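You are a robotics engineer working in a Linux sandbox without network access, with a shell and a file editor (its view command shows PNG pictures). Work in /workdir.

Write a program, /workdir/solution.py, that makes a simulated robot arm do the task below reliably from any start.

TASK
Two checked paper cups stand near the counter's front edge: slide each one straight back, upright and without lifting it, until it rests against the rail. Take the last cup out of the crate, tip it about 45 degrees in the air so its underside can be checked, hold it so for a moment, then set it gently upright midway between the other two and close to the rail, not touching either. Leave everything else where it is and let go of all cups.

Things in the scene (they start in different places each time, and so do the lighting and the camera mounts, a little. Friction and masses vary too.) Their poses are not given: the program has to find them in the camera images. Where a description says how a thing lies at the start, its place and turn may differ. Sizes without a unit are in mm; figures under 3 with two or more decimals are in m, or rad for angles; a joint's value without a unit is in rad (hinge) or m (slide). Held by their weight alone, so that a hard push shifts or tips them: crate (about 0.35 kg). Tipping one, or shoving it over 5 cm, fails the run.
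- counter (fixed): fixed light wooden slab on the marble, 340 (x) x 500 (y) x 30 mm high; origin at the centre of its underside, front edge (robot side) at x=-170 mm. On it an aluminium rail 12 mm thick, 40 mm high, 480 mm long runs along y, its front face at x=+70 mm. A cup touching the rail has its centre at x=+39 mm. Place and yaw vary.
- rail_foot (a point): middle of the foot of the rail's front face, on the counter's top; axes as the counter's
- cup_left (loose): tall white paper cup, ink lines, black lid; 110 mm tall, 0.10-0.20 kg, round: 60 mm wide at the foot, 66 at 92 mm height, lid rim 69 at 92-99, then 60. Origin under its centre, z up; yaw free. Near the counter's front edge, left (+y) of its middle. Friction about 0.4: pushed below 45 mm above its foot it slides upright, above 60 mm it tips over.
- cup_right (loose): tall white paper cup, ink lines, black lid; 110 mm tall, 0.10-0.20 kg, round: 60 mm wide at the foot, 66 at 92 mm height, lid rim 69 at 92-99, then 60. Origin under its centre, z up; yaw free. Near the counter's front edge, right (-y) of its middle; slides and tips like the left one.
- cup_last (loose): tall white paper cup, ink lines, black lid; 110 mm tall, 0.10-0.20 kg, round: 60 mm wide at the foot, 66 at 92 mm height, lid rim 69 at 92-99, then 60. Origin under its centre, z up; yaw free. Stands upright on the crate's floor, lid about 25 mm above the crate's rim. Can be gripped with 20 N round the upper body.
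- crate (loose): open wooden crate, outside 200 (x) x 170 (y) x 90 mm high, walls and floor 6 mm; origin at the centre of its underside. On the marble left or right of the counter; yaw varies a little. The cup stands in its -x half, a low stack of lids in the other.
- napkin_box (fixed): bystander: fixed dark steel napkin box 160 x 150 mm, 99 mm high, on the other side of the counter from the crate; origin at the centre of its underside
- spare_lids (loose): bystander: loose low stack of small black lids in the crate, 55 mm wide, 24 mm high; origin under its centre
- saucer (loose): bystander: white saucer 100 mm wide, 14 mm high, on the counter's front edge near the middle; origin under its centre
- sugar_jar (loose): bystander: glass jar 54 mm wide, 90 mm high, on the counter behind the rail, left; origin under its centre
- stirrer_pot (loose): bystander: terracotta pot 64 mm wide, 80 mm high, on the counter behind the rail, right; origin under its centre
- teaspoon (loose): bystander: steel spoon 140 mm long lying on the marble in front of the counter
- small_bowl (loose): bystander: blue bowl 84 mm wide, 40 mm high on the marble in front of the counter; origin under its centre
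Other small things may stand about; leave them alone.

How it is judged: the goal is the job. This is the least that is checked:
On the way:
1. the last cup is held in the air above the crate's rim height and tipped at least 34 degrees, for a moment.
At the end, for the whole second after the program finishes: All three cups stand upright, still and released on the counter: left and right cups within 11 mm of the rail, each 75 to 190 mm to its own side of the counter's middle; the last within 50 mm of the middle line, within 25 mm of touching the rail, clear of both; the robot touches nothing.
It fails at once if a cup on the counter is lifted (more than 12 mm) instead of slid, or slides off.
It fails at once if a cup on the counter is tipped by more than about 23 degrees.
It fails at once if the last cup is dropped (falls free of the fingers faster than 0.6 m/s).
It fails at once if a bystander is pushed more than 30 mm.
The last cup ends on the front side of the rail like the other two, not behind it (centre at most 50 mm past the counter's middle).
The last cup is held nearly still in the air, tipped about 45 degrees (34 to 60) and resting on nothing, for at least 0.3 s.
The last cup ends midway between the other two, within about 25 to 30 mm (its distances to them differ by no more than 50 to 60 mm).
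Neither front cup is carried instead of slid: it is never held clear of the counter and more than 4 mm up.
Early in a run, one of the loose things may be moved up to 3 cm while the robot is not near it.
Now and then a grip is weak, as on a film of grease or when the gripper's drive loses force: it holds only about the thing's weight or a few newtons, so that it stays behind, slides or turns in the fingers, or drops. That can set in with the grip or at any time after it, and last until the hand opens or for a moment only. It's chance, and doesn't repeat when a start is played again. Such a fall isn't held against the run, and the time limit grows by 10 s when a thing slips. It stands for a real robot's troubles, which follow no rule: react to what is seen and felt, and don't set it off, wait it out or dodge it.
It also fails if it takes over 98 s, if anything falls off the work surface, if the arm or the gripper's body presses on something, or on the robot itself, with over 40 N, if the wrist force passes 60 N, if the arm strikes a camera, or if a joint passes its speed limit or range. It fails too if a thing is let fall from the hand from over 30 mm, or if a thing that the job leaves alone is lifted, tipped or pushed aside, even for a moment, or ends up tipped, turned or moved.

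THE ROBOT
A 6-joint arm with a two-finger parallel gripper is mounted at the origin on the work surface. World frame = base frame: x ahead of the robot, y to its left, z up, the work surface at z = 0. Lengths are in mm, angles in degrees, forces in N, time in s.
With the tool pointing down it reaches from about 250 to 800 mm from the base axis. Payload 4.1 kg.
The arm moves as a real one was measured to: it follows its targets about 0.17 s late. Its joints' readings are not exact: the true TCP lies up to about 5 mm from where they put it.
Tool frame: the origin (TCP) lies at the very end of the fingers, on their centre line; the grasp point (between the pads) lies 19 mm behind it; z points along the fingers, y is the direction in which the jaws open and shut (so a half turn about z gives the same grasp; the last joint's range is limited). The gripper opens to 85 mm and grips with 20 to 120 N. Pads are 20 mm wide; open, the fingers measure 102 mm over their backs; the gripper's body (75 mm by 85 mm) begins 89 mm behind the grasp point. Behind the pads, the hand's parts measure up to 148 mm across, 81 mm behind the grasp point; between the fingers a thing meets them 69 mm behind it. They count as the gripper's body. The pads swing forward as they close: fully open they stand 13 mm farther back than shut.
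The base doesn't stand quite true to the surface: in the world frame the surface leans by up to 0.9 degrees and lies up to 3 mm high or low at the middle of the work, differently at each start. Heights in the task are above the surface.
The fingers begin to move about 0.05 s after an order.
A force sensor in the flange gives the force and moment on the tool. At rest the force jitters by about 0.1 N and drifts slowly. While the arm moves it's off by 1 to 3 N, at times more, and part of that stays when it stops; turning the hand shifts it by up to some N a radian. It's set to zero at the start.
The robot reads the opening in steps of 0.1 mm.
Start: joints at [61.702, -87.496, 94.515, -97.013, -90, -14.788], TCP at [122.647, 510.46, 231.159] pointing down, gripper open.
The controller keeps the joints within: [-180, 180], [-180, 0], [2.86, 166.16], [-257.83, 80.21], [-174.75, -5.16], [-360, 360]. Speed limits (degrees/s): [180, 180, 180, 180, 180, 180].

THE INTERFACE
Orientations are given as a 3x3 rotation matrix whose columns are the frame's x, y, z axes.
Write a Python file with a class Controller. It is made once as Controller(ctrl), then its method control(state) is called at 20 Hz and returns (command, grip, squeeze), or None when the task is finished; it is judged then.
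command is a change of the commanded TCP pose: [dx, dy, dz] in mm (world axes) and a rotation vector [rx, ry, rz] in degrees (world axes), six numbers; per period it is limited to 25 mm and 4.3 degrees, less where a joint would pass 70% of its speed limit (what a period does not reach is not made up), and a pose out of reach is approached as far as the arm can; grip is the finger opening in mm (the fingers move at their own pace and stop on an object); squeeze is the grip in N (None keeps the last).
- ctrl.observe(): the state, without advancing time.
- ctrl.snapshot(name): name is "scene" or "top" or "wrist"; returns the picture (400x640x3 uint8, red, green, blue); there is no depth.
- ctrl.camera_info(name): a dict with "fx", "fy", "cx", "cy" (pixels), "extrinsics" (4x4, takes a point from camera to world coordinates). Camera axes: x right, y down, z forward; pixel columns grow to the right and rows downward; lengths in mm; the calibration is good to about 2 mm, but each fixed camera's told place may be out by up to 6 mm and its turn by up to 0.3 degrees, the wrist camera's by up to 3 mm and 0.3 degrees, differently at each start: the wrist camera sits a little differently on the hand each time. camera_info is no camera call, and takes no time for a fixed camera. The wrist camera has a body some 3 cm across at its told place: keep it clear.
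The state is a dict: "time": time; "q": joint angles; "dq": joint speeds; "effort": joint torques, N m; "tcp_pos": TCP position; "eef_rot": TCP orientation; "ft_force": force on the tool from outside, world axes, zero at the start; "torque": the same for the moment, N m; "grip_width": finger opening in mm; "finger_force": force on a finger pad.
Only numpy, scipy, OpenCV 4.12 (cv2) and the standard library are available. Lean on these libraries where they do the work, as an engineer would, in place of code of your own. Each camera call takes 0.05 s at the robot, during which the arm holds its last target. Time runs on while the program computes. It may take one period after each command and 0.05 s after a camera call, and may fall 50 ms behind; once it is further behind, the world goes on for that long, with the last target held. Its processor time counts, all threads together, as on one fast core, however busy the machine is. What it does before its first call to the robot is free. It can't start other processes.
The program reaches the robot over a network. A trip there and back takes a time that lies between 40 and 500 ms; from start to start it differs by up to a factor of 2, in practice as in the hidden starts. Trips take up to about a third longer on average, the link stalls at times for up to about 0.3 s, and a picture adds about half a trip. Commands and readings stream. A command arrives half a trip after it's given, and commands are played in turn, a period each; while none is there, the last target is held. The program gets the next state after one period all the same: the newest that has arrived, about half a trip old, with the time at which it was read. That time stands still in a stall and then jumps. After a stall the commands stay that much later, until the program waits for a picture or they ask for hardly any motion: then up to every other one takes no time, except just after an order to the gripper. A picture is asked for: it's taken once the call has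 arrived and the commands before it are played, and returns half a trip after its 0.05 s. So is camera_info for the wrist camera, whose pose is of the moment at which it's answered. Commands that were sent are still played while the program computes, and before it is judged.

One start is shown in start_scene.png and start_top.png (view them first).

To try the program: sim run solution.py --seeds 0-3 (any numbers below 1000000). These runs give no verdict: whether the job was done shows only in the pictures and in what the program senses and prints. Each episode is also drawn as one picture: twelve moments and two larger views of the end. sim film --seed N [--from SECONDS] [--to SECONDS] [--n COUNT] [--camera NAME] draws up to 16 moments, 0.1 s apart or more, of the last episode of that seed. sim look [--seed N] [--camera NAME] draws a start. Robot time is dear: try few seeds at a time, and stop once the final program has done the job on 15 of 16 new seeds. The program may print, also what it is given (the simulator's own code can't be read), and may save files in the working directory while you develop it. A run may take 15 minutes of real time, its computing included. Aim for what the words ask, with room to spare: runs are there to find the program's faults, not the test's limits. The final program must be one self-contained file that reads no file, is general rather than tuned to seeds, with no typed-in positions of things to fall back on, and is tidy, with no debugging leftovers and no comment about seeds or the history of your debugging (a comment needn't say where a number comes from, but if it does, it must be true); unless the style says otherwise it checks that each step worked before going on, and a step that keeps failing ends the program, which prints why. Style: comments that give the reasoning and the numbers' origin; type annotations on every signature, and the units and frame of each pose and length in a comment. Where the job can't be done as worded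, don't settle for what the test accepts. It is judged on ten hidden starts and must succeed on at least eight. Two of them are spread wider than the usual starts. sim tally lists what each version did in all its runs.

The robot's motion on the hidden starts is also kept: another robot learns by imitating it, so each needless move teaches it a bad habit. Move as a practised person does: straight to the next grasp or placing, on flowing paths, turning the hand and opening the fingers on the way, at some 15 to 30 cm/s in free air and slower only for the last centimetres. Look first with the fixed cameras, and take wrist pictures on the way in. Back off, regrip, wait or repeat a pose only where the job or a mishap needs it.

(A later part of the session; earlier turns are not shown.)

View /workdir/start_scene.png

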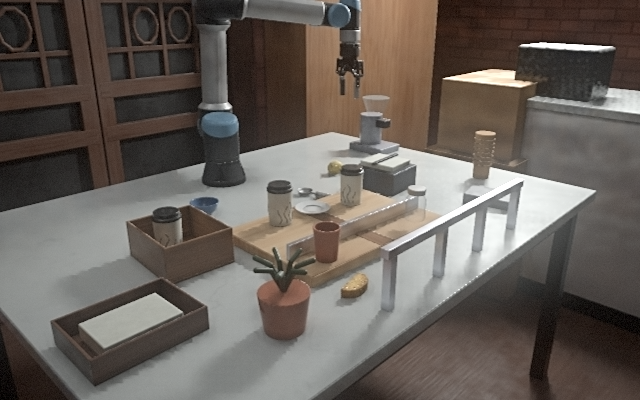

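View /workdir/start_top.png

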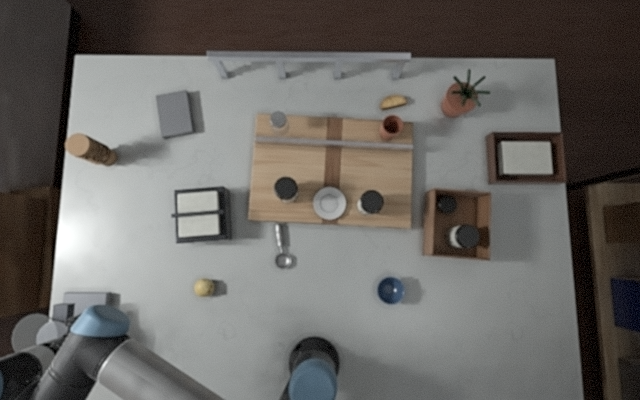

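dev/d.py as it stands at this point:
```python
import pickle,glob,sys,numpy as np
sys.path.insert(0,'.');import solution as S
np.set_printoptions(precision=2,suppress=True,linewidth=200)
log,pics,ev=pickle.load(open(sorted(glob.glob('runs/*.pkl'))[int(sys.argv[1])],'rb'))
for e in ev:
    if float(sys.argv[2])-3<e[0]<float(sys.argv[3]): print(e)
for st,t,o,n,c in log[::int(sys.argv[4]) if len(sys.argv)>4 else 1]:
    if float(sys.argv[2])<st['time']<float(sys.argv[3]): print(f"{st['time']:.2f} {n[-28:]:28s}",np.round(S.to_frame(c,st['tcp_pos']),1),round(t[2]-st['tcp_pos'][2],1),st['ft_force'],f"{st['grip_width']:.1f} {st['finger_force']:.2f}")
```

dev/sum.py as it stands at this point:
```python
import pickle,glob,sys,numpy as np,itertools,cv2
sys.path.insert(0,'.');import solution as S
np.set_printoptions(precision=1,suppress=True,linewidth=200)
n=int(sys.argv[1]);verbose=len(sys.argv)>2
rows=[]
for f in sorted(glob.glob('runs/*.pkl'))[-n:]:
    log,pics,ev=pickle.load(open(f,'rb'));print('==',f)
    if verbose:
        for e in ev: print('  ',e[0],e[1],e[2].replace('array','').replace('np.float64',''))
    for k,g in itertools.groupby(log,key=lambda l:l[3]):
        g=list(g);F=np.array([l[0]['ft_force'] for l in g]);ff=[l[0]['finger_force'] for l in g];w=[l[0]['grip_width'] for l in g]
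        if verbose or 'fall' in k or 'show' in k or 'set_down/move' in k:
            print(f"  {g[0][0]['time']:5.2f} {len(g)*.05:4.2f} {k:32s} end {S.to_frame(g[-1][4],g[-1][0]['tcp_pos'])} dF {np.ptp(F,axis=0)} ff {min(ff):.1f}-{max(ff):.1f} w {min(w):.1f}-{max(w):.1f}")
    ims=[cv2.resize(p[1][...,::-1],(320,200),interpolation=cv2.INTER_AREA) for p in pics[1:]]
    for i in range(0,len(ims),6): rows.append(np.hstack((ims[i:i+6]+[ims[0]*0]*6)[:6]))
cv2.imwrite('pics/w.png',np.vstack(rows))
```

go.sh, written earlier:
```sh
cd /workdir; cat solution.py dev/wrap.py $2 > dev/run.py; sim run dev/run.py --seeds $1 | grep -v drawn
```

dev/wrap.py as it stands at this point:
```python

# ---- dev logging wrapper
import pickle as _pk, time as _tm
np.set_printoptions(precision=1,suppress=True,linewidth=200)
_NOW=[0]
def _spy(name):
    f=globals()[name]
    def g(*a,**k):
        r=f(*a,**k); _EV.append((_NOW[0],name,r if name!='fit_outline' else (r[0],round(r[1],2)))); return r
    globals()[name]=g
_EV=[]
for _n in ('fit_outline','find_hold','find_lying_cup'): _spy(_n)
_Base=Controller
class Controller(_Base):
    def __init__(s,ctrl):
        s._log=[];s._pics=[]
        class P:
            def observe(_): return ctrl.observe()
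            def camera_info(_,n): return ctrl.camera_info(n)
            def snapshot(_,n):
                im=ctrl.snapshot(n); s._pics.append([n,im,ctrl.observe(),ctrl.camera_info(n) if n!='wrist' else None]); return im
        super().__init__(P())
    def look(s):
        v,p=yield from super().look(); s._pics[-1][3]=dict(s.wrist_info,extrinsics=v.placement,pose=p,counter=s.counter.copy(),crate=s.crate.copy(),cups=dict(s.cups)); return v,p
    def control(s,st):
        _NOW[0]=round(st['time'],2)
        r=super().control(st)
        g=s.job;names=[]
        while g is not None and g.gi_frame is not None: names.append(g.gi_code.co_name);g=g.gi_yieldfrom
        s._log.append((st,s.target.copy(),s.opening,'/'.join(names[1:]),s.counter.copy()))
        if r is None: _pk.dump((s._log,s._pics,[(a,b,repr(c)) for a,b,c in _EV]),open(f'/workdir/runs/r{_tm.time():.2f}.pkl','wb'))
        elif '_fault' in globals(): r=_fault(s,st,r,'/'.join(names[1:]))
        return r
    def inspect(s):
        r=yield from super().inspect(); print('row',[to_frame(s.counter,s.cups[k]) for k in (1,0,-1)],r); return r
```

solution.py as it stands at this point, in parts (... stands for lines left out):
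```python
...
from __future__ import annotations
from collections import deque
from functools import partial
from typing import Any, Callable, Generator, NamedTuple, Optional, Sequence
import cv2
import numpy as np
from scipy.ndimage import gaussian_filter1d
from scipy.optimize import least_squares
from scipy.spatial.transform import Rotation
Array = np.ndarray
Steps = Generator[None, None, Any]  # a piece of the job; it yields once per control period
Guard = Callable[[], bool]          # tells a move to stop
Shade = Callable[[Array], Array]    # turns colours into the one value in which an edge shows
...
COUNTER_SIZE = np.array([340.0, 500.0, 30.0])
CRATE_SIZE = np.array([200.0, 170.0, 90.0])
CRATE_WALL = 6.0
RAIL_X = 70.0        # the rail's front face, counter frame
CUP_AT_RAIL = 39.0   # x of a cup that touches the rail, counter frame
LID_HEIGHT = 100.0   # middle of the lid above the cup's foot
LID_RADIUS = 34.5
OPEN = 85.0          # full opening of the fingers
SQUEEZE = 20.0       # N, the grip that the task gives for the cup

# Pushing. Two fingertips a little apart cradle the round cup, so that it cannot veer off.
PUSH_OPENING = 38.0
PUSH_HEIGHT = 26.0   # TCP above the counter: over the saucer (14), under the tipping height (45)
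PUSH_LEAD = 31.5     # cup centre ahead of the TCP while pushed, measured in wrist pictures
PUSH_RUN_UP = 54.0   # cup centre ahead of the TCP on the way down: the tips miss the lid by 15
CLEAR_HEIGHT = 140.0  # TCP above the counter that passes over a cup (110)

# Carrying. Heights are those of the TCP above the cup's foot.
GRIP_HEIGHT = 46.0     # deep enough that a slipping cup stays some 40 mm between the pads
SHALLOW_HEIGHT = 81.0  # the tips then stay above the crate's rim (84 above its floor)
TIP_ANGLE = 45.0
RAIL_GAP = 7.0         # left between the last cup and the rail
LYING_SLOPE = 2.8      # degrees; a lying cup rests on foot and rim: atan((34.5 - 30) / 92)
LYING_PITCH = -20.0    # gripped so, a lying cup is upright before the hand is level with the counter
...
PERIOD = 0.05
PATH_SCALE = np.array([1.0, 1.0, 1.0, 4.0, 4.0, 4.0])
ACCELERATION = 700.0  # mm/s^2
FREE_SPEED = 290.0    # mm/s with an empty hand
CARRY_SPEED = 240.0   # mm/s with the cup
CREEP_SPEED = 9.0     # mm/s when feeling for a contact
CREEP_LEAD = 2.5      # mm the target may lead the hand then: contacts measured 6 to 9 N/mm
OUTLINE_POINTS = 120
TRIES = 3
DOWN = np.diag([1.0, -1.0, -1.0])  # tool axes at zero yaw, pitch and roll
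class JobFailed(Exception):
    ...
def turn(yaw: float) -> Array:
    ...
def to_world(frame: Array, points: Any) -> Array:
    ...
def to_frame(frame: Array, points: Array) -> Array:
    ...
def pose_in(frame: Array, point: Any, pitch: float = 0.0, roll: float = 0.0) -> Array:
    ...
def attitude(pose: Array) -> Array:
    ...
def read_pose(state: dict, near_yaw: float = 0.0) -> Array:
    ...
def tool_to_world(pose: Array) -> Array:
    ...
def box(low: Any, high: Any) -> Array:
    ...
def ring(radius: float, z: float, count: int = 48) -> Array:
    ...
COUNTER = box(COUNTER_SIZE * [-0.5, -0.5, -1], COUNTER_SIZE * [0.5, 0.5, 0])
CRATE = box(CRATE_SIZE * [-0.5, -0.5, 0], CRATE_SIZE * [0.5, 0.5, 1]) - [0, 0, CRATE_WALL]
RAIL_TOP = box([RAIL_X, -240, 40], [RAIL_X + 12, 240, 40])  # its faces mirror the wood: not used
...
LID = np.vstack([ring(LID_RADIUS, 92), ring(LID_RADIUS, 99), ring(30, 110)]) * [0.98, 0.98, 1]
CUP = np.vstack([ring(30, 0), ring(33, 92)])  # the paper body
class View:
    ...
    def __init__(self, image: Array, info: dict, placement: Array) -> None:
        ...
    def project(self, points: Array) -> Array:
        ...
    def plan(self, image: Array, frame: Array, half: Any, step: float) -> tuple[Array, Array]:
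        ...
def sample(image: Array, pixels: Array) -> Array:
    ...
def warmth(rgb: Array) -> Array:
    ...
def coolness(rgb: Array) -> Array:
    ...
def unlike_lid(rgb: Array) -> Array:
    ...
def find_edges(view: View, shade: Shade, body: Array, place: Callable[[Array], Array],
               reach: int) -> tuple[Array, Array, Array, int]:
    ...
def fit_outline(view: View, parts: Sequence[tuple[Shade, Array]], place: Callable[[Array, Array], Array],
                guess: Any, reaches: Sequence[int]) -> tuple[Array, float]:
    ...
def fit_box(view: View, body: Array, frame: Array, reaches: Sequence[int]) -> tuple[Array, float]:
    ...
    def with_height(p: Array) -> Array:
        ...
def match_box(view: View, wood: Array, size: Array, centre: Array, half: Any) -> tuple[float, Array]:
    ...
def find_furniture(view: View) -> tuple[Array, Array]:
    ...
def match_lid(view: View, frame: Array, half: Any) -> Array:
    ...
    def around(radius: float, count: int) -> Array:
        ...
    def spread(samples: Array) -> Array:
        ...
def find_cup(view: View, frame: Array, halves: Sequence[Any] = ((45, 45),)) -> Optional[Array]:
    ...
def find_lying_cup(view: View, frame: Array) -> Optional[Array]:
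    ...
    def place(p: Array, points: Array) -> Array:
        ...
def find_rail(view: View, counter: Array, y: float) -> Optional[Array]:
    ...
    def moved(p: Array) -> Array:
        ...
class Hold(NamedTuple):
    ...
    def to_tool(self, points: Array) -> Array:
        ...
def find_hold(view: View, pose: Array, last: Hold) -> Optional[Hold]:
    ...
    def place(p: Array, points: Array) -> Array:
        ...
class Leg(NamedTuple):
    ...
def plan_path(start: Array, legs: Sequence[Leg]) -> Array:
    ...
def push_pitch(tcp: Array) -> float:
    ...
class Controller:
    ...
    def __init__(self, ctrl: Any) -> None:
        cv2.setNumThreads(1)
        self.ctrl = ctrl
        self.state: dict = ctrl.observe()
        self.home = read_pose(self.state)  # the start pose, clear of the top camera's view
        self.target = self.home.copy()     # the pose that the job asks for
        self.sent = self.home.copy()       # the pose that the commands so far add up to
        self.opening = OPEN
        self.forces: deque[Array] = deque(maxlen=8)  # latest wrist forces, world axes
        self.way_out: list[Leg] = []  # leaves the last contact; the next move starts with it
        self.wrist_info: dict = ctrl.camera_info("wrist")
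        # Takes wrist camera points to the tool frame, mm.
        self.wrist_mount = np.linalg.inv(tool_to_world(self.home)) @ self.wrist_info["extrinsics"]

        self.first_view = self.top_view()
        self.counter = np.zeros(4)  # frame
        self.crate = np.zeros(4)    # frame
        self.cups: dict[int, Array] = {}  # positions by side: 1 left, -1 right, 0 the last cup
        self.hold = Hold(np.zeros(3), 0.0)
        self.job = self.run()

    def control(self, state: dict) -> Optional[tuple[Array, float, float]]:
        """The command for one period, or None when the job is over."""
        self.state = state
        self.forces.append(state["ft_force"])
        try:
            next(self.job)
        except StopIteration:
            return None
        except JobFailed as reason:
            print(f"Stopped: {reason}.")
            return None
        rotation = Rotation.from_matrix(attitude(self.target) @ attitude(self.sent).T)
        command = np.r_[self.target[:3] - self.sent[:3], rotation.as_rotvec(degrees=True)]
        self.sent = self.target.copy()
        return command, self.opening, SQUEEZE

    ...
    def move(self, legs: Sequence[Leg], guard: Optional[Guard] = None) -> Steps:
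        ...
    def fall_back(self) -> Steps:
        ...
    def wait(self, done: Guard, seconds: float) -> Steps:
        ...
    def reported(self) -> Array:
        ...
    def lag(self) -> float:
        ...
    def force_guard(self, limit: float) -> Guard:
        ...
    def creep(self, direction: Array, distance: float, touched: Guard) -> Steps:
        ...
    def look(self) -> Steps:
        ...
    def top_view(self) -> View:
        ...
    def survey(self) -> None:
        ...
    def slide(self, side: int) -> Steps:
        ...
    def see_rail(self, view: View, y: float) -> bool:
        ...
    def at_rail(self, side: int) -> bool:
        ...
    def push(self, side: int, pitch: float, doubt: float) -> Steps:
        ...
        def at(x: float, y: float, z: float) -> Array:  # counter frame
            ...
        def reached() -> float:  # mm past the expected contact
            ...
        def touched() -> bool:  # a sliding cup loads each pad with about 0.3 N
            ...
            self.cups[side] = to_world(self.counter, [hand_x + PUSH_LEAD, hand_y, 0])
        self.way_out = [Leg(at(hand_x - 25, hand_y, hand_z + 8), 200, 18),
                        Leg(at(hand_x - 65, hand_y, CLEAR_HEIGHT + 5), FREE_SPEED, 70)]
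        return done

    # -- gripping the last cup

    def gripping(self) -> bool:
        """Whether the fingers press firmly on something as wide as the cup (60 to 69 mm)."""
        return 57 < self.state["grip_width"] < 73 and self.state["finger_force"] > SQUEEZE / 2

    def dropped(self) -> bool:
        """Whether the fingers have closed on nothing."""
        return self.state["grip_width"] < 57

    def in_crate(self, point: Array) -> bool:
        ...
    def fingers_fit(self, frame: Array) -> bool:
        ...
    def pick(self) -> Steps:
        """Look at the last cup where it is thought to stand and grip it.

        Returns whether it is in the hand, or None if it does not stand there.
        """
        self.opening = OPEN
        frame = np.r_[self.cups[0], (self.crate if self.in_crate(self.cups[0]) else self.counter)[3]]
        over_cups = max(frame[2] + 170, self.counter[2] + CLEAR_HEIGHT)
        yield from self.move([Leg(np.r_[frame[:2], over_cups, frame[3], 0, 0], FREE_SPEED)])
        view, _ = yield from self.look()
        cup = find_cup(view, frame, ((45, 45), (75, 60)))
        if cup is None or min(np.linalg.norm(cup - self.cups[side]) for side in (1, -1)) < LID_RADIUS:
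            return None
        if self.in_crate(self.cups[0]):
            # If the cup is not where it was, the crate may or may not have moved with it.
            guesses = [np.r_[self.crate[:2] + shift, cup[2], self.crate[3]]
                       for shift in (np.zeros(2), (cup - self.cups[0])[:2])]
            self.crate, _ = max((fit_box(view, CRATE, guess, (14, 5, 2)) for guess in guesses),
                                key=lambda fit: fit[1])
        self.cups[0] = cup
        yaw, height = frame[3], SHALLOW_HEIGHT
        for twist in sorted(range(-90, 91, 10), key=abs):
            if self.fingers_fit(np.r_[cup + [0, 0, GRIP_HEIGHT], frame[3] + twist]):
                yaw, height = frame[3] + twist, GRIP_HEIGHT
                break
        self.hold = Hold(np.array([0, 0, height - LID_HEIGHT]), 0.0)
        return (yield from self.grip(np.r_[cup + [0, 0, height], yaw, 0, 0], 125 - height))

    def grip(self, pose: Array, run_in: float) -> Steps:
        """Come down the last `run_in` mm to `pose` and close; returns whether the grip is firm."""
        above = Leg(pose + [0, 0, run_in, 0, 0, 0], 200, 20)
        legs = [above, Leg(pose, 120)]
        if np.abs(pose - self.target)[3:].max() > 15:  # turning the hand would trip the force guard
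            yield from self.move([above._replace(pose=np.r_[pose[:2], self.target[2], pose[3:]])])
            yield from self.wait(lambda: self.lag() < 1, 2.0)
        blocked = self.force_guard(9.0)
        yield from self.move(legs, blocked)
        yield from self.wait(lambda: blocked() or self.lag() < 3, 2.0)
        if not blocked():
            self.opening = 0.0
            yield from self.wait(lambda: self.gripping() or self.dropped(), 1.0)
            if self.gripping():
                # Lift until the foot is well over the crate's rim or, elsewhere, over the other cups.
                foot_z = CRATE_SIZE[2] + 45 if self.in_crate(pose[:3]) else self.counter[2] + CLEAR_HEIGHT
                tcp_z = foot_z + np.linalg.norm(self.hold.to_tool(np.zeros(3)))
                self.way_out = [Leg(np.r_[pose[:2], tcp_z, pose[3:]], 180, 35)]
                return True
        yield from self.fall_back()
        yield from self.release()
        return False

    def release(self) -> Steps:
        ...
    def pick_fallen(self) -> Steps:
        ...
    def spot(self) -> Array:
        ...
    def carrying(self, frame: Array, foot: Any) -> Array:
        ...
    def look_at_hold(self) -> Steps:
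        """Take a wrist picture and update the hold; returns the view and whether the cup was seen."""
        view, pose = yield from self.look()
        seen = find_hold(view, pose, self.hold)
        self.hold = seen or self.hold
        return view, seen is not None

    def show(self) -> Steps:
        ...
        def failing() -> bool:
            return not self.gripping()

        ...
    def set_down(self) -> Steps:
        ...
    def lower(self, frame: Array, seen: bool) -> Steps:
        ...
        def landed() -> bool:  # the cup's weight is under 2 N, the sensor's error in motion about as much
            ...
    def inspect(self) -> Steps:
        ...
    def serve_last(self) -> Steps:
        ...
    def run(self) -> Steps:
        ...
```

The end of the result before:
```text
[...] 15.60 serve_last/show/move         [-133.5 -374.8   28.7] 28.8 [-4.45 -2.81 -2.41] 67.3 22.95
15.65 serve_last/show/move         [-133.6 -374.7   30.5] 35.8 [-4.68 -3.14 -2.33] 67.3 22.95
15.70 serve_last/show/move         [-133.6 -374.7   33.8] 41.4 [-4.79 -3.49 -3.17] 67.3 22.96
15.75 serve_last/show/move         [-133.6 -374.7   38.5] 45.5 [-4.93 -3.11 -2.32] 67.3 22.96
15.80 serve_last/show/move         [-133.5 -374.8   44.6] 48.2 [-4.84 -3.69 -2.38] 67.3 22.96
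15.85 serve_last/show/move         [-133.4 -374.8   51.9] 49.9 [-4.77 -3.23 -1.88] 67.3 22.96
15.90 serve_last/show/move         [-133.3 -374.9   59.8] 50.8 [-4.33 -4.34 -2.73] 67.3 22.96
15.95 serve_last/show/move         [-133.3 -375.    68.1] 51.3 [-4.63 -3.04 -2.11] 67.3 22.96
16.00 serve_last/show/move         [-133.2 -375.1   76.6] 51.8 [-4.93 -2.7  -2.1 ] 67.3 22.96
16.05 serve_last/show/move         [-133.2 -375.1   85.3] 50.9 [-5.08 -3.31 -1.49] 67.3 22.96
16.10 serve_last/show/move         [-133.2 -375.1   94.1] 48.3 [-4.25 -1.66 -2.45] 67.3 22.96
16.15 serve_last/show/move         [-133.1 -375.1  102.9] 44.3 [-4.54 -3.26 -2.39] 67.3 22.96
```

```bash
cd /workdir; python3 dev/d.py -1 18.1 19.0 | grep -v "^("; sim tally
```

```text
18.13 serve_last/show/move         [-169.5 -323.9  150.3] 0.9 [-4.25  2.39 -1.12] 67.2 22.88
18.18 serve_last/show/move         [-165.4 -315.9  150.3] 0.8 [-4.42  1.09 -0.96] 67.2 22.77
18.23 serve_last/show/move         [-161.2 -307.8  150.4] 0.8 [-3.77  1.9  -1.5 ] 67.0 22.73
18.28 serve_last/show/move         [-157.  -299.7  150.3] 0.8 [-4.49  1.83 -1.13] 66.9 23.73
18.33 serve_last/show/move         [-152.9 -291.6  150.3] 0.8 [-4.5   2.18  0.39] 66.9 23.71
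18.38 serve_last/show/move         [-148.7 -283.5  150.3] 0.8 [-4.06  2.47  0.85] 66.9 23.71
18.43 serve_last/show/move         [-144.5 -275.4  150.2] 0.9 [-5.09  3.38  0.59] 66.9 23.71
18.48 serve_last/show/move         [-140.3 -267.3  150.2] 0.9 [-6.13  2.61 -0.03] 66.9 23.71
18.53 serve_last/show/move         [-136.2 -259.1  150.2] 0.9 [-5.41  2.39 -0.51] 66.9 23.71
18.58 serve_last/show/move         [-132.  -251.   150.2] 0.9 [-3.96  2.51  0.63] 66.9 23.71
18.63 serve_last/show/move         [-127.8 -242.9  150.2] 0.9 [-3.89  2.89  0.63] 66.9 23.72
18.68 serve_last/show/move         [-123.7 -234.8  150.2] 0.9 [-5.1   3.25 -0.12] 66.9 23.72
18.73 serve_last/show/move         [-119.5 -226.6  150.2] 1.0 [-5.85  2.37 -0.92] 66.9 23.72
18.77 serve_last/show/move         [-116.1 -219.9  150.2] 0.9 [-6.2   1.78 -0.24] 66.9 23.72
18.83 serve_last/show/move         [-111.4 -210.8  150.2] 0.9 [-5.7   2.5  -0.45] 66.9 23.72
18.88 serve_last/show/move         [-107.8 -203.6  150.2] 0.9 [-5.76  2.    0.25] 66.9 23.73
18.93 /look_at_hold/look/look/wait [-104.5 -197.3  150.3] 0.9 [-5.48  2.45  1.13] 66.9 23.73
18.98 /look_at_hold/look/look/wait [-101.7 -191.8  150.4] 0.8 [-5.26  2.97 -0.93] 66.9 23.73
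version 1, dev/probe.py: 2 runs, on seeds 0-1; peak wrist force 0 N, highest fall 0 mm, largest shift of a thing to be left alone 0 mm
version 2, dev/probe.py: 10 runs, on seeds 2-11; peak wrist force 0 N, highest fall 0 mm, largest shift of a thing to be left alone 0 mm
version 3, dev/exp.py: 1 runs, on seeds 0; peak wrist force 21 N, highest fall 0 mm, largest shift of a thing to be left alone 0 mm
version 4, dev/run.py: 2 runs, on seeds 1-2; peak wrist force 20 N, highest fall 0 mm, largest shift of a thing to be left alone 1 mm
version 5, dev/run.py: 6 runs, on seeds 3-8; peak wrist force 16 N, highest fall 0 mm, largest shift of a thing to be left alone 0 mm
version 6, dev/run.py: 8 runs, on seeds 9-16; peak wrist force 16 N, highest fall 0 mm, largest shift of a thing to be left alone 0 mm
The program as it stands hasn't run.
```

```bash
cd /workdir; python3 - <<'E'
s=open('solution.py').read()
def rep(a,b):
    global s
    assert s.count(a)==1,a
    s=s.replace(a,b)
rep("for the cup\n\n# Pushing","for the cup\nFIRM_SQUEEZE = 40.0  # N, only once the cup has been felt or seen to slip\n\n# Pushing")
rep('''        self.opening = OPEN
        self.forces''','''        self.opening = OPEN
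        self.squeeze = SQUEEZE
        self.forces''')
rep('''        self.hold = Hold(np.zeros(3), 0.0)
''','''        self.hold = Hold(np.zeros(3), 0.0)
        self.lift_off = np.inf  # world z of the TCP above which the gripped cup hangs free
        self.held_width: Optional[float] = None  # the opening at that moment
''')
rep('''        try:
            next(self.job)''','''        self.feel_slip()
        try:
            next(self.job)''')
rep('return command, self.opening, SQUEEZE','return command, self.opening, self.squeeze')
rep('''    def gripping(self) -> bool:
        """Whether the fingers press firmly on something as wide as the cup (60 to 69 mm)."""
        return 57 < self.state["grip_width"] < 73 and self.state["finger_force"] > SQUEEZE / 2
''','''    def gripping(self, force: float) -> bool:
        """Whether the fingers press with `force` (N) on something as wide as the cup (60 to 69 mm)."""
        return 57 < self.state["grip_width"] < 73 and self.state["finger_force"] > force

    def feel_slip(self) -> None:
        """Squeeze harder when the opening changes: on a cup that hangs still it keeps to 0.1 mm."""
        if self.held_width is not None:
            if abs(self.state["grip_width"] - self.held_width) > 0.25:
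                self.squeeze = FIRM_SQUEEZE
        elif self.state["tcp_pos"][2] > self.lift_off:
            self.held_width = self.state["grip_width"]
''')
rep('''lambda: self.gripping() or self.dropped(), 1.0)
            if self.gripping():
''','''lambda: self.gripping(0.75 * SQUEEZE) or self.dropped(), 1.0)
            if self.gripping(0.75 * SQUEEZE):
                self.lift_off = pose[2] + 5
''')
rep('return not self.gripping()','return not self.gripping(0.5 * SQUEEZE)')
rep('''        self.opening = OPEN
        if not (yield from self.wait(lambda: self.state["grip_width"] > 70''','''        self.opening, self.squeeze = OPEN, SQUEEZE
        self.lift_off, self.held_width = np.inf, None
        if not (yield from self.wait(lambda: self.state["grip_width"] > 70''')
rep('''        self.hold = seen or self.hold
        return view, seen is not None''','''        if seen is not None:
            if seen.lid[2] - self.hold.lid[2] > 8:  # it has slid down the pads
                self.squeeze = FIRM_SQUEEZE
            self.hold = seen
        return view, seen is not None''')
open('solution.py','w').write(s)
w=open('dev/wrap.py').read()
w=w.replace("        r=super().control(st)\n","        if '_fake' in globals(): st=_fake(s,dict(st))\n        r=super().control(st)\n")
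open('dev/wrap.py','w').write(w)
E
cat > dev/fA.py <<'E'
# cup stays behind in the crate
_S={'done':False}
def _fake(s,st):
    if not _S['done'] and s.lift_off<1e9:
        st['grip_width']=67.3;st['finger_force']=23.
        if st['tcp_pos'][2]>s.lift_off+35:_S['done']=True
    return st
def _fault(s,st,r,n): return (r[0],72.,r[2]) if not _S['done'] and s.lift_off<1e9 else r
E
cat > dev/fB.py <<'E'
# drive reads weak early in the 1st lift, and half way to the tip on the 2nd
_S={'n':0,'was':False,'on':False}
def _fake(s,st):
    g=s.lift_off<1e9
    if g and not _S['was']:_S['n']+=1
    if not g:_S['on']=False
    _S['was']=g
    if g and (_S['n']==1 and st['tcp_pos'][2]>s.lift_off+10 or _S['n']==2 and s.target[5]<-25):_S['on']=True
    if _S['on']: st['finger_force']=3.
    return st
E
cat > dev/fD.py <<'E'
# cup let go while tipped
_S={'k':0}
def _fake(s,st):
    if 0<_S['k']<12: st['grip_width']=67.3;st['finger_force']=23.
    return st
def _fault(s,st,r,n):
    if _S['k'] or s.target[5]<-44.9:_S['k']+=1
    return (r[0],71.,r[2]) if 0<_S['k']<9 else r
E
sh dev/go.sh 17 dev/fA.py; sh dev/go.sh 18 dev/fB.py;  sh dev/go.sh 19 dev/fD.py; python3 dev/sum.py 3 v | grep -E "==|serve" | cut -c1-150; ls -t pics | head -3
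```

View /workdir/pics/w.png

```text
seed 17: ran (30.85 s, 0.19 s of it while the program computed)
  peaks (forces smoothed over 0.04 s; joint_speed as a share of its limit): {'wrist_N': 14.34, 'joint_speed': 0.34}
  printed:
    The grip gave way while lifting.
    row [array([ 39.2, 136.8,   1.8]), array([ 32.1, -10. ,  -0.2]), array([  38.5, -156.3,   -3.4])] []
    Done: three cups stand along the rail.
1 run
seed 18: ran (41.66 s, 0.14 s of it while the program computed)
  peaks (forces smoothed over 0.04 s; joint_speed as a share of its limit): {'wrist_N': 19.28, 'joint_speed': 0.34}
  printed:
    The grip gave way while lifting.
    The grip gave way while lifting.
    row [array([ 39.3, 144.4,   3. ]), array([31.8,  9.2,  3. ]), array([  38.4, -128.8,    0.3])] []
    Done: three cups stand along the rail.
1 run
seed 19: ran (40.58 s, 0.47 s of it while the program computed)
  peaks (forces smoothed over 0.04 s; joint_speed as a share of its limit): {'wrist_N': 16.09, 'joint_speed': 0.4}
  printed:
    The grip gave way while lifting.
    row [array([ 39. , 123.3,   3.1]), array([32. ,  2. ,  1.6]), array([  38.3, -118.2,   -0.7])] []
    Done: three cups stand along the rail.
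1 run
== runs/r1799218514.37.pkl
  12.20 2.15 serve_last/pick/move             end [-200.9  365.4  145.4] dF [14.3  3.   9.8] ff 0.0-5.3 w 38.0-85.0
  14.35 0.20 serve_last/pick/look/look/wait   end [-215.8  388.3  145.3] dF [1.2 1.  0.9] ff 0.0-0.0 w 85.0-85.0
  14.55 1.10 serve_last/pick/grip/move        end [-211.4  382.9   68.2] dF [1.8 1.1 1.6] ff 0.0-0.0 w 85.0-85.0
  15.86 0.75 serve_last/pick/grip/wait        end [-211.5  382.8   25.9] dF [1.9 2.  7.4] ff 0.0-5.8 w 67.9-85.0
  16.61 0.80 serve_last/show/move             end [-211.2  382.9   82.7] dF [1.8 2.1 7. ] ff 0.0-23.0 w 67.3-72.0
  17.41 0.20 serve_last/show/look_at_hold/look/look/wait end [-210.8  382.8  117.1] dF [0.4 1.2 1.2] ff 0.0-0.0 w 54.9-72.0
  17.61 0.05 serve_last/show/lower/fall_back  end [-210.9  382.8  121.4] dF [0. 0. 0.] ff 0.0-0.0 w 47.4-47.4
  17.99 0.65 serve_last/show/lower/release/wait end [-211.4  382.8  126.7] dF [0.6 0.6 0.8] ff 0.0-0.0 w 0.0-64.7
  18.65 0.40 serve_last/pick/move             end [-211.5  382.7  130.3] dF [0.6 0.3 1.1] ff 0.0-0.0 w 72.2-85.0
  19.05 0.15 serve_last/pick/look/look/wait   end [-211.4  382.8  141.1] dF [1.4 0.4 1.6] ff 0.0-0.0 w 85.0-85.0
  19.20 1.10 serve_last/pick/grip/move        end [-210.6  383.5   58.5] dF [2.2 2.  2.8] ff 0.0-0.0 w 85.0-85.0
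  20.51 0.55 serve_last/pick/grip/wait        end [-210.7  383.4   30.7] dF [0.9 0.5 1. ] ff 0.0-0.0 w 72.8-85.0
  21.06 2.20 serve_last/show/move             end [-111.2  214.   149.8] dF [ 2.3  3.3 14.1] ff 20.5-22.9 w 67.0-67.2
  23.26 0.20 serve_last/show/look_at_hold/look/look/wait end [-98.6 193.  149.9] dF [0.9 1.4 0.7] ff 22.9-22.9 w 67.0-67.0
  23.46 0.30 serve_last/show/wait             end [-95.1 187.1 150.2] dF [0.6 0.5 0.6] ff 22.9-22.9 w 67.0-67.0
  23.98 1.85 serve_last/set_down/move         end [-17.5  -8.4  97.1] dF [1.9 2.4 3.2] ff 22.9-22.9 w 67.0-67.0
  25.82 0.20 serve_last/set_down/look_at_hold/look/look/wait end [ 6.4 -9.7 85.9] dF [1.5 1.2 0.4] ff 22.9-22.9 w 67.0-67.0
  26.02 0.60 serve_last/set_down/lower/move   end [25.3 -9.3 71.7] dF [2.  1.  1.6] ff 22.9-22.9 w 67.0-67.0
  26.84 1.10 serve_last/set_down/lower/creep  end [32.1 -9.3 51.2] dF [0.8 1.1 2.9] ff 22.9-23.1 w 67.0-67.0
  27.94 0.05 serve_last/set_down/lower/creep/fall_back end [32.3 -9.4 51.1] dF [0. 0. 0.] ff 23.3-23.3 w 67.0-67.0
  27.99 0.20 serve_last/set_down/lower/release/wait end [32.9 -9.5 50.9] dF [3.  0.6 7.6] ff 23.6-24.3 w 67.0-67.0
  28.19 0.90 serve_last/inspect/inspect/move  end [ 32.7  -9.4 137.8] dF [1.5 1.6 3.2] ff 0.0-0.0 w 71.8-85.0
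  29.09 0.20 serve_last/inspect/inspect/look/look/wait end [ 32.5  -9.1 166.6] dF [1.5 1.  1. ] ff 0.0-0.0 w 85.0-85.0
== runs/r1799218574.96.pkl
  13.20 1.95 serve_last/pick/move             end [-139.9  339.6  146. ] dF [12.1  3.1  7.4] ff 0.0-4.3 w 38.0-85.0
  15.15 0.20 serve_last/pick/look/look/wait   end [-152.   366.1  146.1] dF [0.8 1.6 1.4] ff 0.0-0.0 w 85.0-85.0
  15.35 1.10 serve_last/pick/grip/move        end [-160.8  370.6   54.8] dF [1.6 2.5 1.9] ff 0.0-0.0 w 85.0-85.0
  16.68 0.65 serve_last/pick/grip/wait        end [-161.   370.6   24.5] dF [1.8 1.5 6.7] ff 0.0-3.8 w 67.9-85.0
  17.33 0.55 serve_last/show/move             end [-161.1  370.4   41.7] dF [0.8 1.5 8.2] ff 3.0-22.9 w 67.2-67.2
  17.88 0.25 serve_last/show/look_at_hold/look/look/wait end [-160.6  370.7   80.2] dF [0.5 1.2 3. ] ff 3.0-3.0 w 67.2-67.2
  18.13 0.85 serve_last/show/lower/move       end [-161.6  370.8   49.3] dF [1.7 1.6 2.5] ff 3.0-3.0 w 67.2-67.2
  19.21 1.25 serve_last/show/lower/creep      end [-161.7  370.9   25. ] dF [1.  1.1 2.7] ff 3.0-3.0 w 67.2-67.2
  20.46 0.05 serve_last/show/lower/creep/fall_back end [-161.6  371.    24.8] dF [0. 0. 0.] ff 3.0-3.0 w 67.2-67.2
  20.51 0.25 serve_last/show/lower/release/wait end [-161.2  371.2   24.5] dF [ 4.4  2.8 20. ] ff 0.0-24.7 w 67.2-69.5
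  20.76 0.95 serve_last/pick/move             end [-161.2  371.2  111.6] dF [1.2 2.6 2.3] ff 0.0-0.0 w 76.8-85.0
  21.71 0.20 serve_last/pick/look/look/wait   end [-160.9  370.9  139.4] dF [1.2 0.2 1.1] ff 0.0-0.0 w 85.0-85.0
  21.91 1.15 serve_last/pick/grip/move        end [-160.6  370.6   53.1] dF [1.7 1.8 2.4] ff 0.0-0.0 w 85.0-85.0
  23.30 0.60 serve_last/pick/grip/wait        end [-160.8  370.6   24.1] dF [1.2 3.  5. ] ff 0.0-3.0 w 67.9-85.0
  23.90 1.50 serve_last/show/move             end [-143.4  322.2  150.2] dF [2.1 2.8 8.7] ff 22.2-22.9 w 67.2-67.2
  25.40 1.90 serve_last/set_down/move         end [-20.8  11.2  93.8] dF [3.2 3.3 2.4] ff 3.0-3.0 w 67.2-67.2
  27.30 0.20 serve_last/set_down/look_at_hold/look/look/wait end [ 4.8  9.1 81.9] dF [1.1 1.6 0.8] ff 3.0-3.0 w 67.2-67.2
  27.50 0.60 serve_last/set_down/lower/move   end [25.2  9.4 67.8] dF [1.3 0.8 1.5] ff 3.0-3.0 w 67.2-67.2
  28.33 0.75 serve_last/set_down/lower/creep  end [31.4  9.6 50.3] dF [0.6 1.5 1.1] ff 3.0-3.0 w 67.2-67.2
  29.08 0.05 serve_last/set_down/lower/creep/fall_back end [31.4  9.6 49.8] dF [0. 0. 0.] ff 3.0-3.0 w 67.2-67.2
  29.13 0.25 serve_last/set_down/lower/release/wait end [31.8  9.5 49.6] dF [ 4.1  0.5 14.7] ff 0.0-24.4 w 67.2-69.5
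  29.38 0.90 serve_last/pick/move             end [ 31.9   9.4 130.9] dF [2.5 1.3 2. ] ff 0.0-0.0 w 76.8-85.0
  30.28 0.20 serve_last/pick/look/look/wait   end [ 32.2   9.1 160.4] dF [1.3 1.  1.4] ff 0.0-0.0 w 85.0-85.0
  30.48 1.10 serve_last/pick/grip/move        end [31.9  8.6 79.2] dF [2.  1.4 2.7] ff 0.0-0.0 w 85.0-85.0
  31.82 0.65 serve_last/pick/grip/wait        end [31.7  8.6 49.1] dF [1.7 3.1 3.8] ff 0.0-2.8 w 67.9-85.0
  32.47 2.00 serve_last/show/move             end [-71.7   8.9 184.8] dF [2.6 3.6 7. ] ff 23.0-23.4 w 67.2-67.2
  34.47 0.20 serve_last/show/look_at_hold/look/look/wait end [-89.6   9.  185.3] dF [0.9 0.4 0.9] ff 23.0-23.0 w 67.2-67.2
  34.67 0.30 serve_last/show/wait             end [-95.1   8.9 185.8] dF [0.6 1.2 0.4] ff 23.0-23.0 w 67.2-67.2
  35.20 1.55 serve_last/set_down/move         end [-20.5   9.3  94.4] dF [2.1 4.8 3.3] ff 23.0-23.0 w 67.2-67.2
  36.75 0.20 serve_last/set_down/look_at_hold/look/look/wait end [ 4.4  9.4 82.4] dF [1.1 0.9 0.9] ff 23.0-23.0 w 67.2-67.2
  36.95 0.60 serve_last/set_down/lower/move   end [25.5  9.5 67.6] dF [1.3 1.  1.4] ff 23.0-23.0 w 67.2-67.2
  37.78 0.75 serve_last/set_down/lower/creep  end [31.1  9.5 50. ] dF [0.7 0.9 1.5] ff 23.0-23.0 w 67.2-67.2
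  38.53 0.05 serve_last/set_down/lower/creep/fall_back end [31.1  9.5 49.5] dF [0. 0. 0.] ff 23.4-23.4 w 67.2-67.2
  38.58 0.25 serve_last/set_down/lower/release/wait end [31.4  9.5 49.3] dF [ 4.8  1.6 14.9] ff 0.0-24.4 w 67.2-69.5
  38.83 0.95 serve_last/inspect/inspect/move  end [ 31.7   9.3 137.5] dF [1.6 2.3 2.1] ff 0.0-0.0 w 76.8-85.0
  39.78 0.20 serve_last/inspect/inspect/look/look/wait end [ 32.1   9.1 165.9] dF [0.7 0.7 1.4] ff 0.0-0.0 w 85.0-85.0
== runs/r1799218654.17.pkl
  11.33 2.00 serve_last/pick/move             end [-124.1 -341.3  148.9] dF [12.9  2.4  8.8] ff 0.0-4.6 w 38.0-85.0
  13.33 0.20 serve_last/pick/look/look/wait   end [-132.1 -367.7  149.3] dF [1.3 0.8 2.1] ff 0.0-0.0 w 85.0-85.0
  13.53 1.15 serve_last/pick/grip/move        end [-138.1 -379.5   49.3] dF [1.5 1.8 1.8] ff 0.0-0.0 w 85.0-85.0
  14.90 0.55 serve_last/pick/grip/wait        end [-138.2 -379.3   21.6] dF [1.2 1.3 1.3] ff 0.0-0.8 w 72.8-85.0
  15.45 0.35 serve_last/show/move             end [-138.3 -379.2   23.2] dF [ 1.3  1.6 13.2] ff 4.7-20.6 w 67.3-67.8
  15.80 0.20 serve_last/show/look_at_hold/look/look/wait end [-138.2 -379.4   40.4] dF [0.3 1.3 1.6] ff 2.0-2.5 w 67.9-67.9
  16.00 0.50 serve_last/show/lower/move       end [-138.  -380.3   60.1] dF [0.7 1.  1.2] ff 1.9-2.6 w 67.8-67.9
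  16.80 1.90 serve_last/show/lower/creep      end [-137.8 -380.9   45.3] dF [1.1 1.  1. ] ff 2.2-4.2 w 67.7-67.9
  18.70 0.20 serve_last/show/lower/release/wait end [-137.8 -380.9   44.7] dF [0.2 0.2 0.4] ff 2.6-2.6 w 67.9-67.9
  18.90 0.85 serve_last/pick/move             end [-137.5 -381.3  114.4] dF [2.2 1.8 1.9] ff 0.0-0.0 w 72.6-85.0
  19.75 0.20 serve_last/pick/look/look/wait   end [-137.8 -380.5  138.6] dF [0.2 1.4 1.4] ff 0.0-0.0 w 85.0-85.0
  19.94 1.15 serve_last/pick/grip/move        end [-138.2 -379.2   48.5] dF [1.7 1.7 1.5] ff 0.0-0.0 w 85.0-85.0
  21.38 0.55 serve_last/pick/grip/wait        end [-138.3 -379.    21.6] dF [0.5 1.3 0.8] ff 0.0-0.0 w 72.8-85.0
  21.93 2.20 serve_last/show/move             end [-101.5 -215.8  153.6] dF [ 2.1  3.2 11.5] ff 21.3-22.8 w 67.2-67.2
  24.13 0.20 serve_last/show/look_at_hold/look/look/wait end [ -96.6 -194.8  154. ] dF [1.2 0.2 0.7] ff 23.0-23.0 w 67.3-67.3
  24.33 1.85 serve_last/set_down/move         end [-19.1  -0.5 101.2] dF [2.7 2.9 2.3] ff 23.0-46.6 w 67.3-67.5
  26.50 0.20 serve_last/set_down/look_at_hold/look/look/wait end [ 5.1  0.8 89.9] dF [1.  0.8 0.9] ff 45.5-45.5 w 67.5-67.5
  26.70 0.55 serve_last/set_down/lower/move   end [27.2  1.4 76.5] dF [1.7 1.1 1.3] ff 45.5-45.5 w 67.5-67.5
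  27.57 0.60 serve_last/set_down/lower/creep  end [31.5  1.3 60.7] dF [1.4 0.6 2.8] ff 45.5-45.7 w 67.5-67.5
  28.17 0.05 serve_last/set_down/lower/creep/fall_back end [31.7  1.3 60.5] dF [0. 0. 0.] ff 46.0-46.0 w 67.5-67.5
  28.21 0.20 serve_last/set_down/lower/release/wait end [32.4  1.3 60.2] dF [0.7 0.6 8.7] ff 46.2-46.9 w 67.5-67.5
  28.42 0.85 serve_last/pick/move             end [ 32.3   1.4 134.8] dF [2.4 1.7 1.7] ff 0.0-0.1 w 72.2-85.0
  29.27 0.20 serve_last/pick/look/look/wait   end [ 32.3   1.8 162.1] dF [0.5 1.2 1.4] ff 0.0-0.0 w 85.0-85.0
  29.47 1.10 serve_last/pick/grip/move        end [30.6 11.3 76.1] dF [1.3 2.  2.3] ff 0.0-0.0 w 85.0-85.0
  30.78 0.55 serve_last/pick/grip/wait        end [30.3 11.3 47.6] dF [1.4 0.9 0.9] ff 0.0-0.0 w 72.8-85.0
  31.33 2.05 serve_last/show/move             end [-74.9   7.5 185. ] dF [2.2 2.6 8.8] ff 21.5-22.8 w 67.2-67.2
  33.38 0.20 serve_last/show/look_at_hold/look/look/wait end [-90.6   7.  185.5] dF [0.8 1.2 0.7] ff 22.8-22.8 w 67.2-67.2
  33.58 0.30 serve_last/show/wait             end [-95.    6.7 185.9] dF [0.4 0.6 0.7] ff 22.8-22.8 w 67.2-67.2
  34.10 1.55 serve_last/set_down/move         end [-17.6   0.5  92.9] dF [2.6 3.1 2.1] ff 22.8-22.8 w 67.2-67.2
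  35.65 0.20 serve_last/set_down/look_at_hold/look/look/wait end [ 6.1  0.5 81.6] dF [1.  0.5 1.5] ff 22.8-22.8 w 67.2-67.2
  35.85 0.60 serve_last/set_down/lower/move   end [26.5  0.5 66.3] dF [1.7 0.7 1.6] ff 22.8-22.8 w 67.2-67.2
  36.66 0.90 serve_last/set_down/lower/creep  end [31.3  0.5 48.2] dF [0.6 0.7 1.2] ff 22.8-22.8 w 67.2-67.2
  37.56 0.05 serve_last/set_down/lower/creep/fall_back end [31.3  0.5 47.8] dF [0. 0. 0.] ff 23.1-23.1 w 67.2-67.2
  37.61 0.20 serve_last/set_down/lower/release/wait end [32.   0.5 47.6] dF [2.2 0.3 7.9] ff 23.5-24.2 w 67.2-67.2
  37.81 0.95 serve_last/inspect/inspect/move  end [ 32.    0.9 140. ] dF [1.6 1.8 2. ] ff 0.0-0.0 w 72.0-85.0
  38.76 0.20 serve_last/inspect/inspect/look/look/wait end [ 32.2   1.7 167.1] dF [0.7 0.3 1. ] ff 0.0-0.0 w 85.0-85.0
w.png
film_32_19.png
film_31_18.png
```

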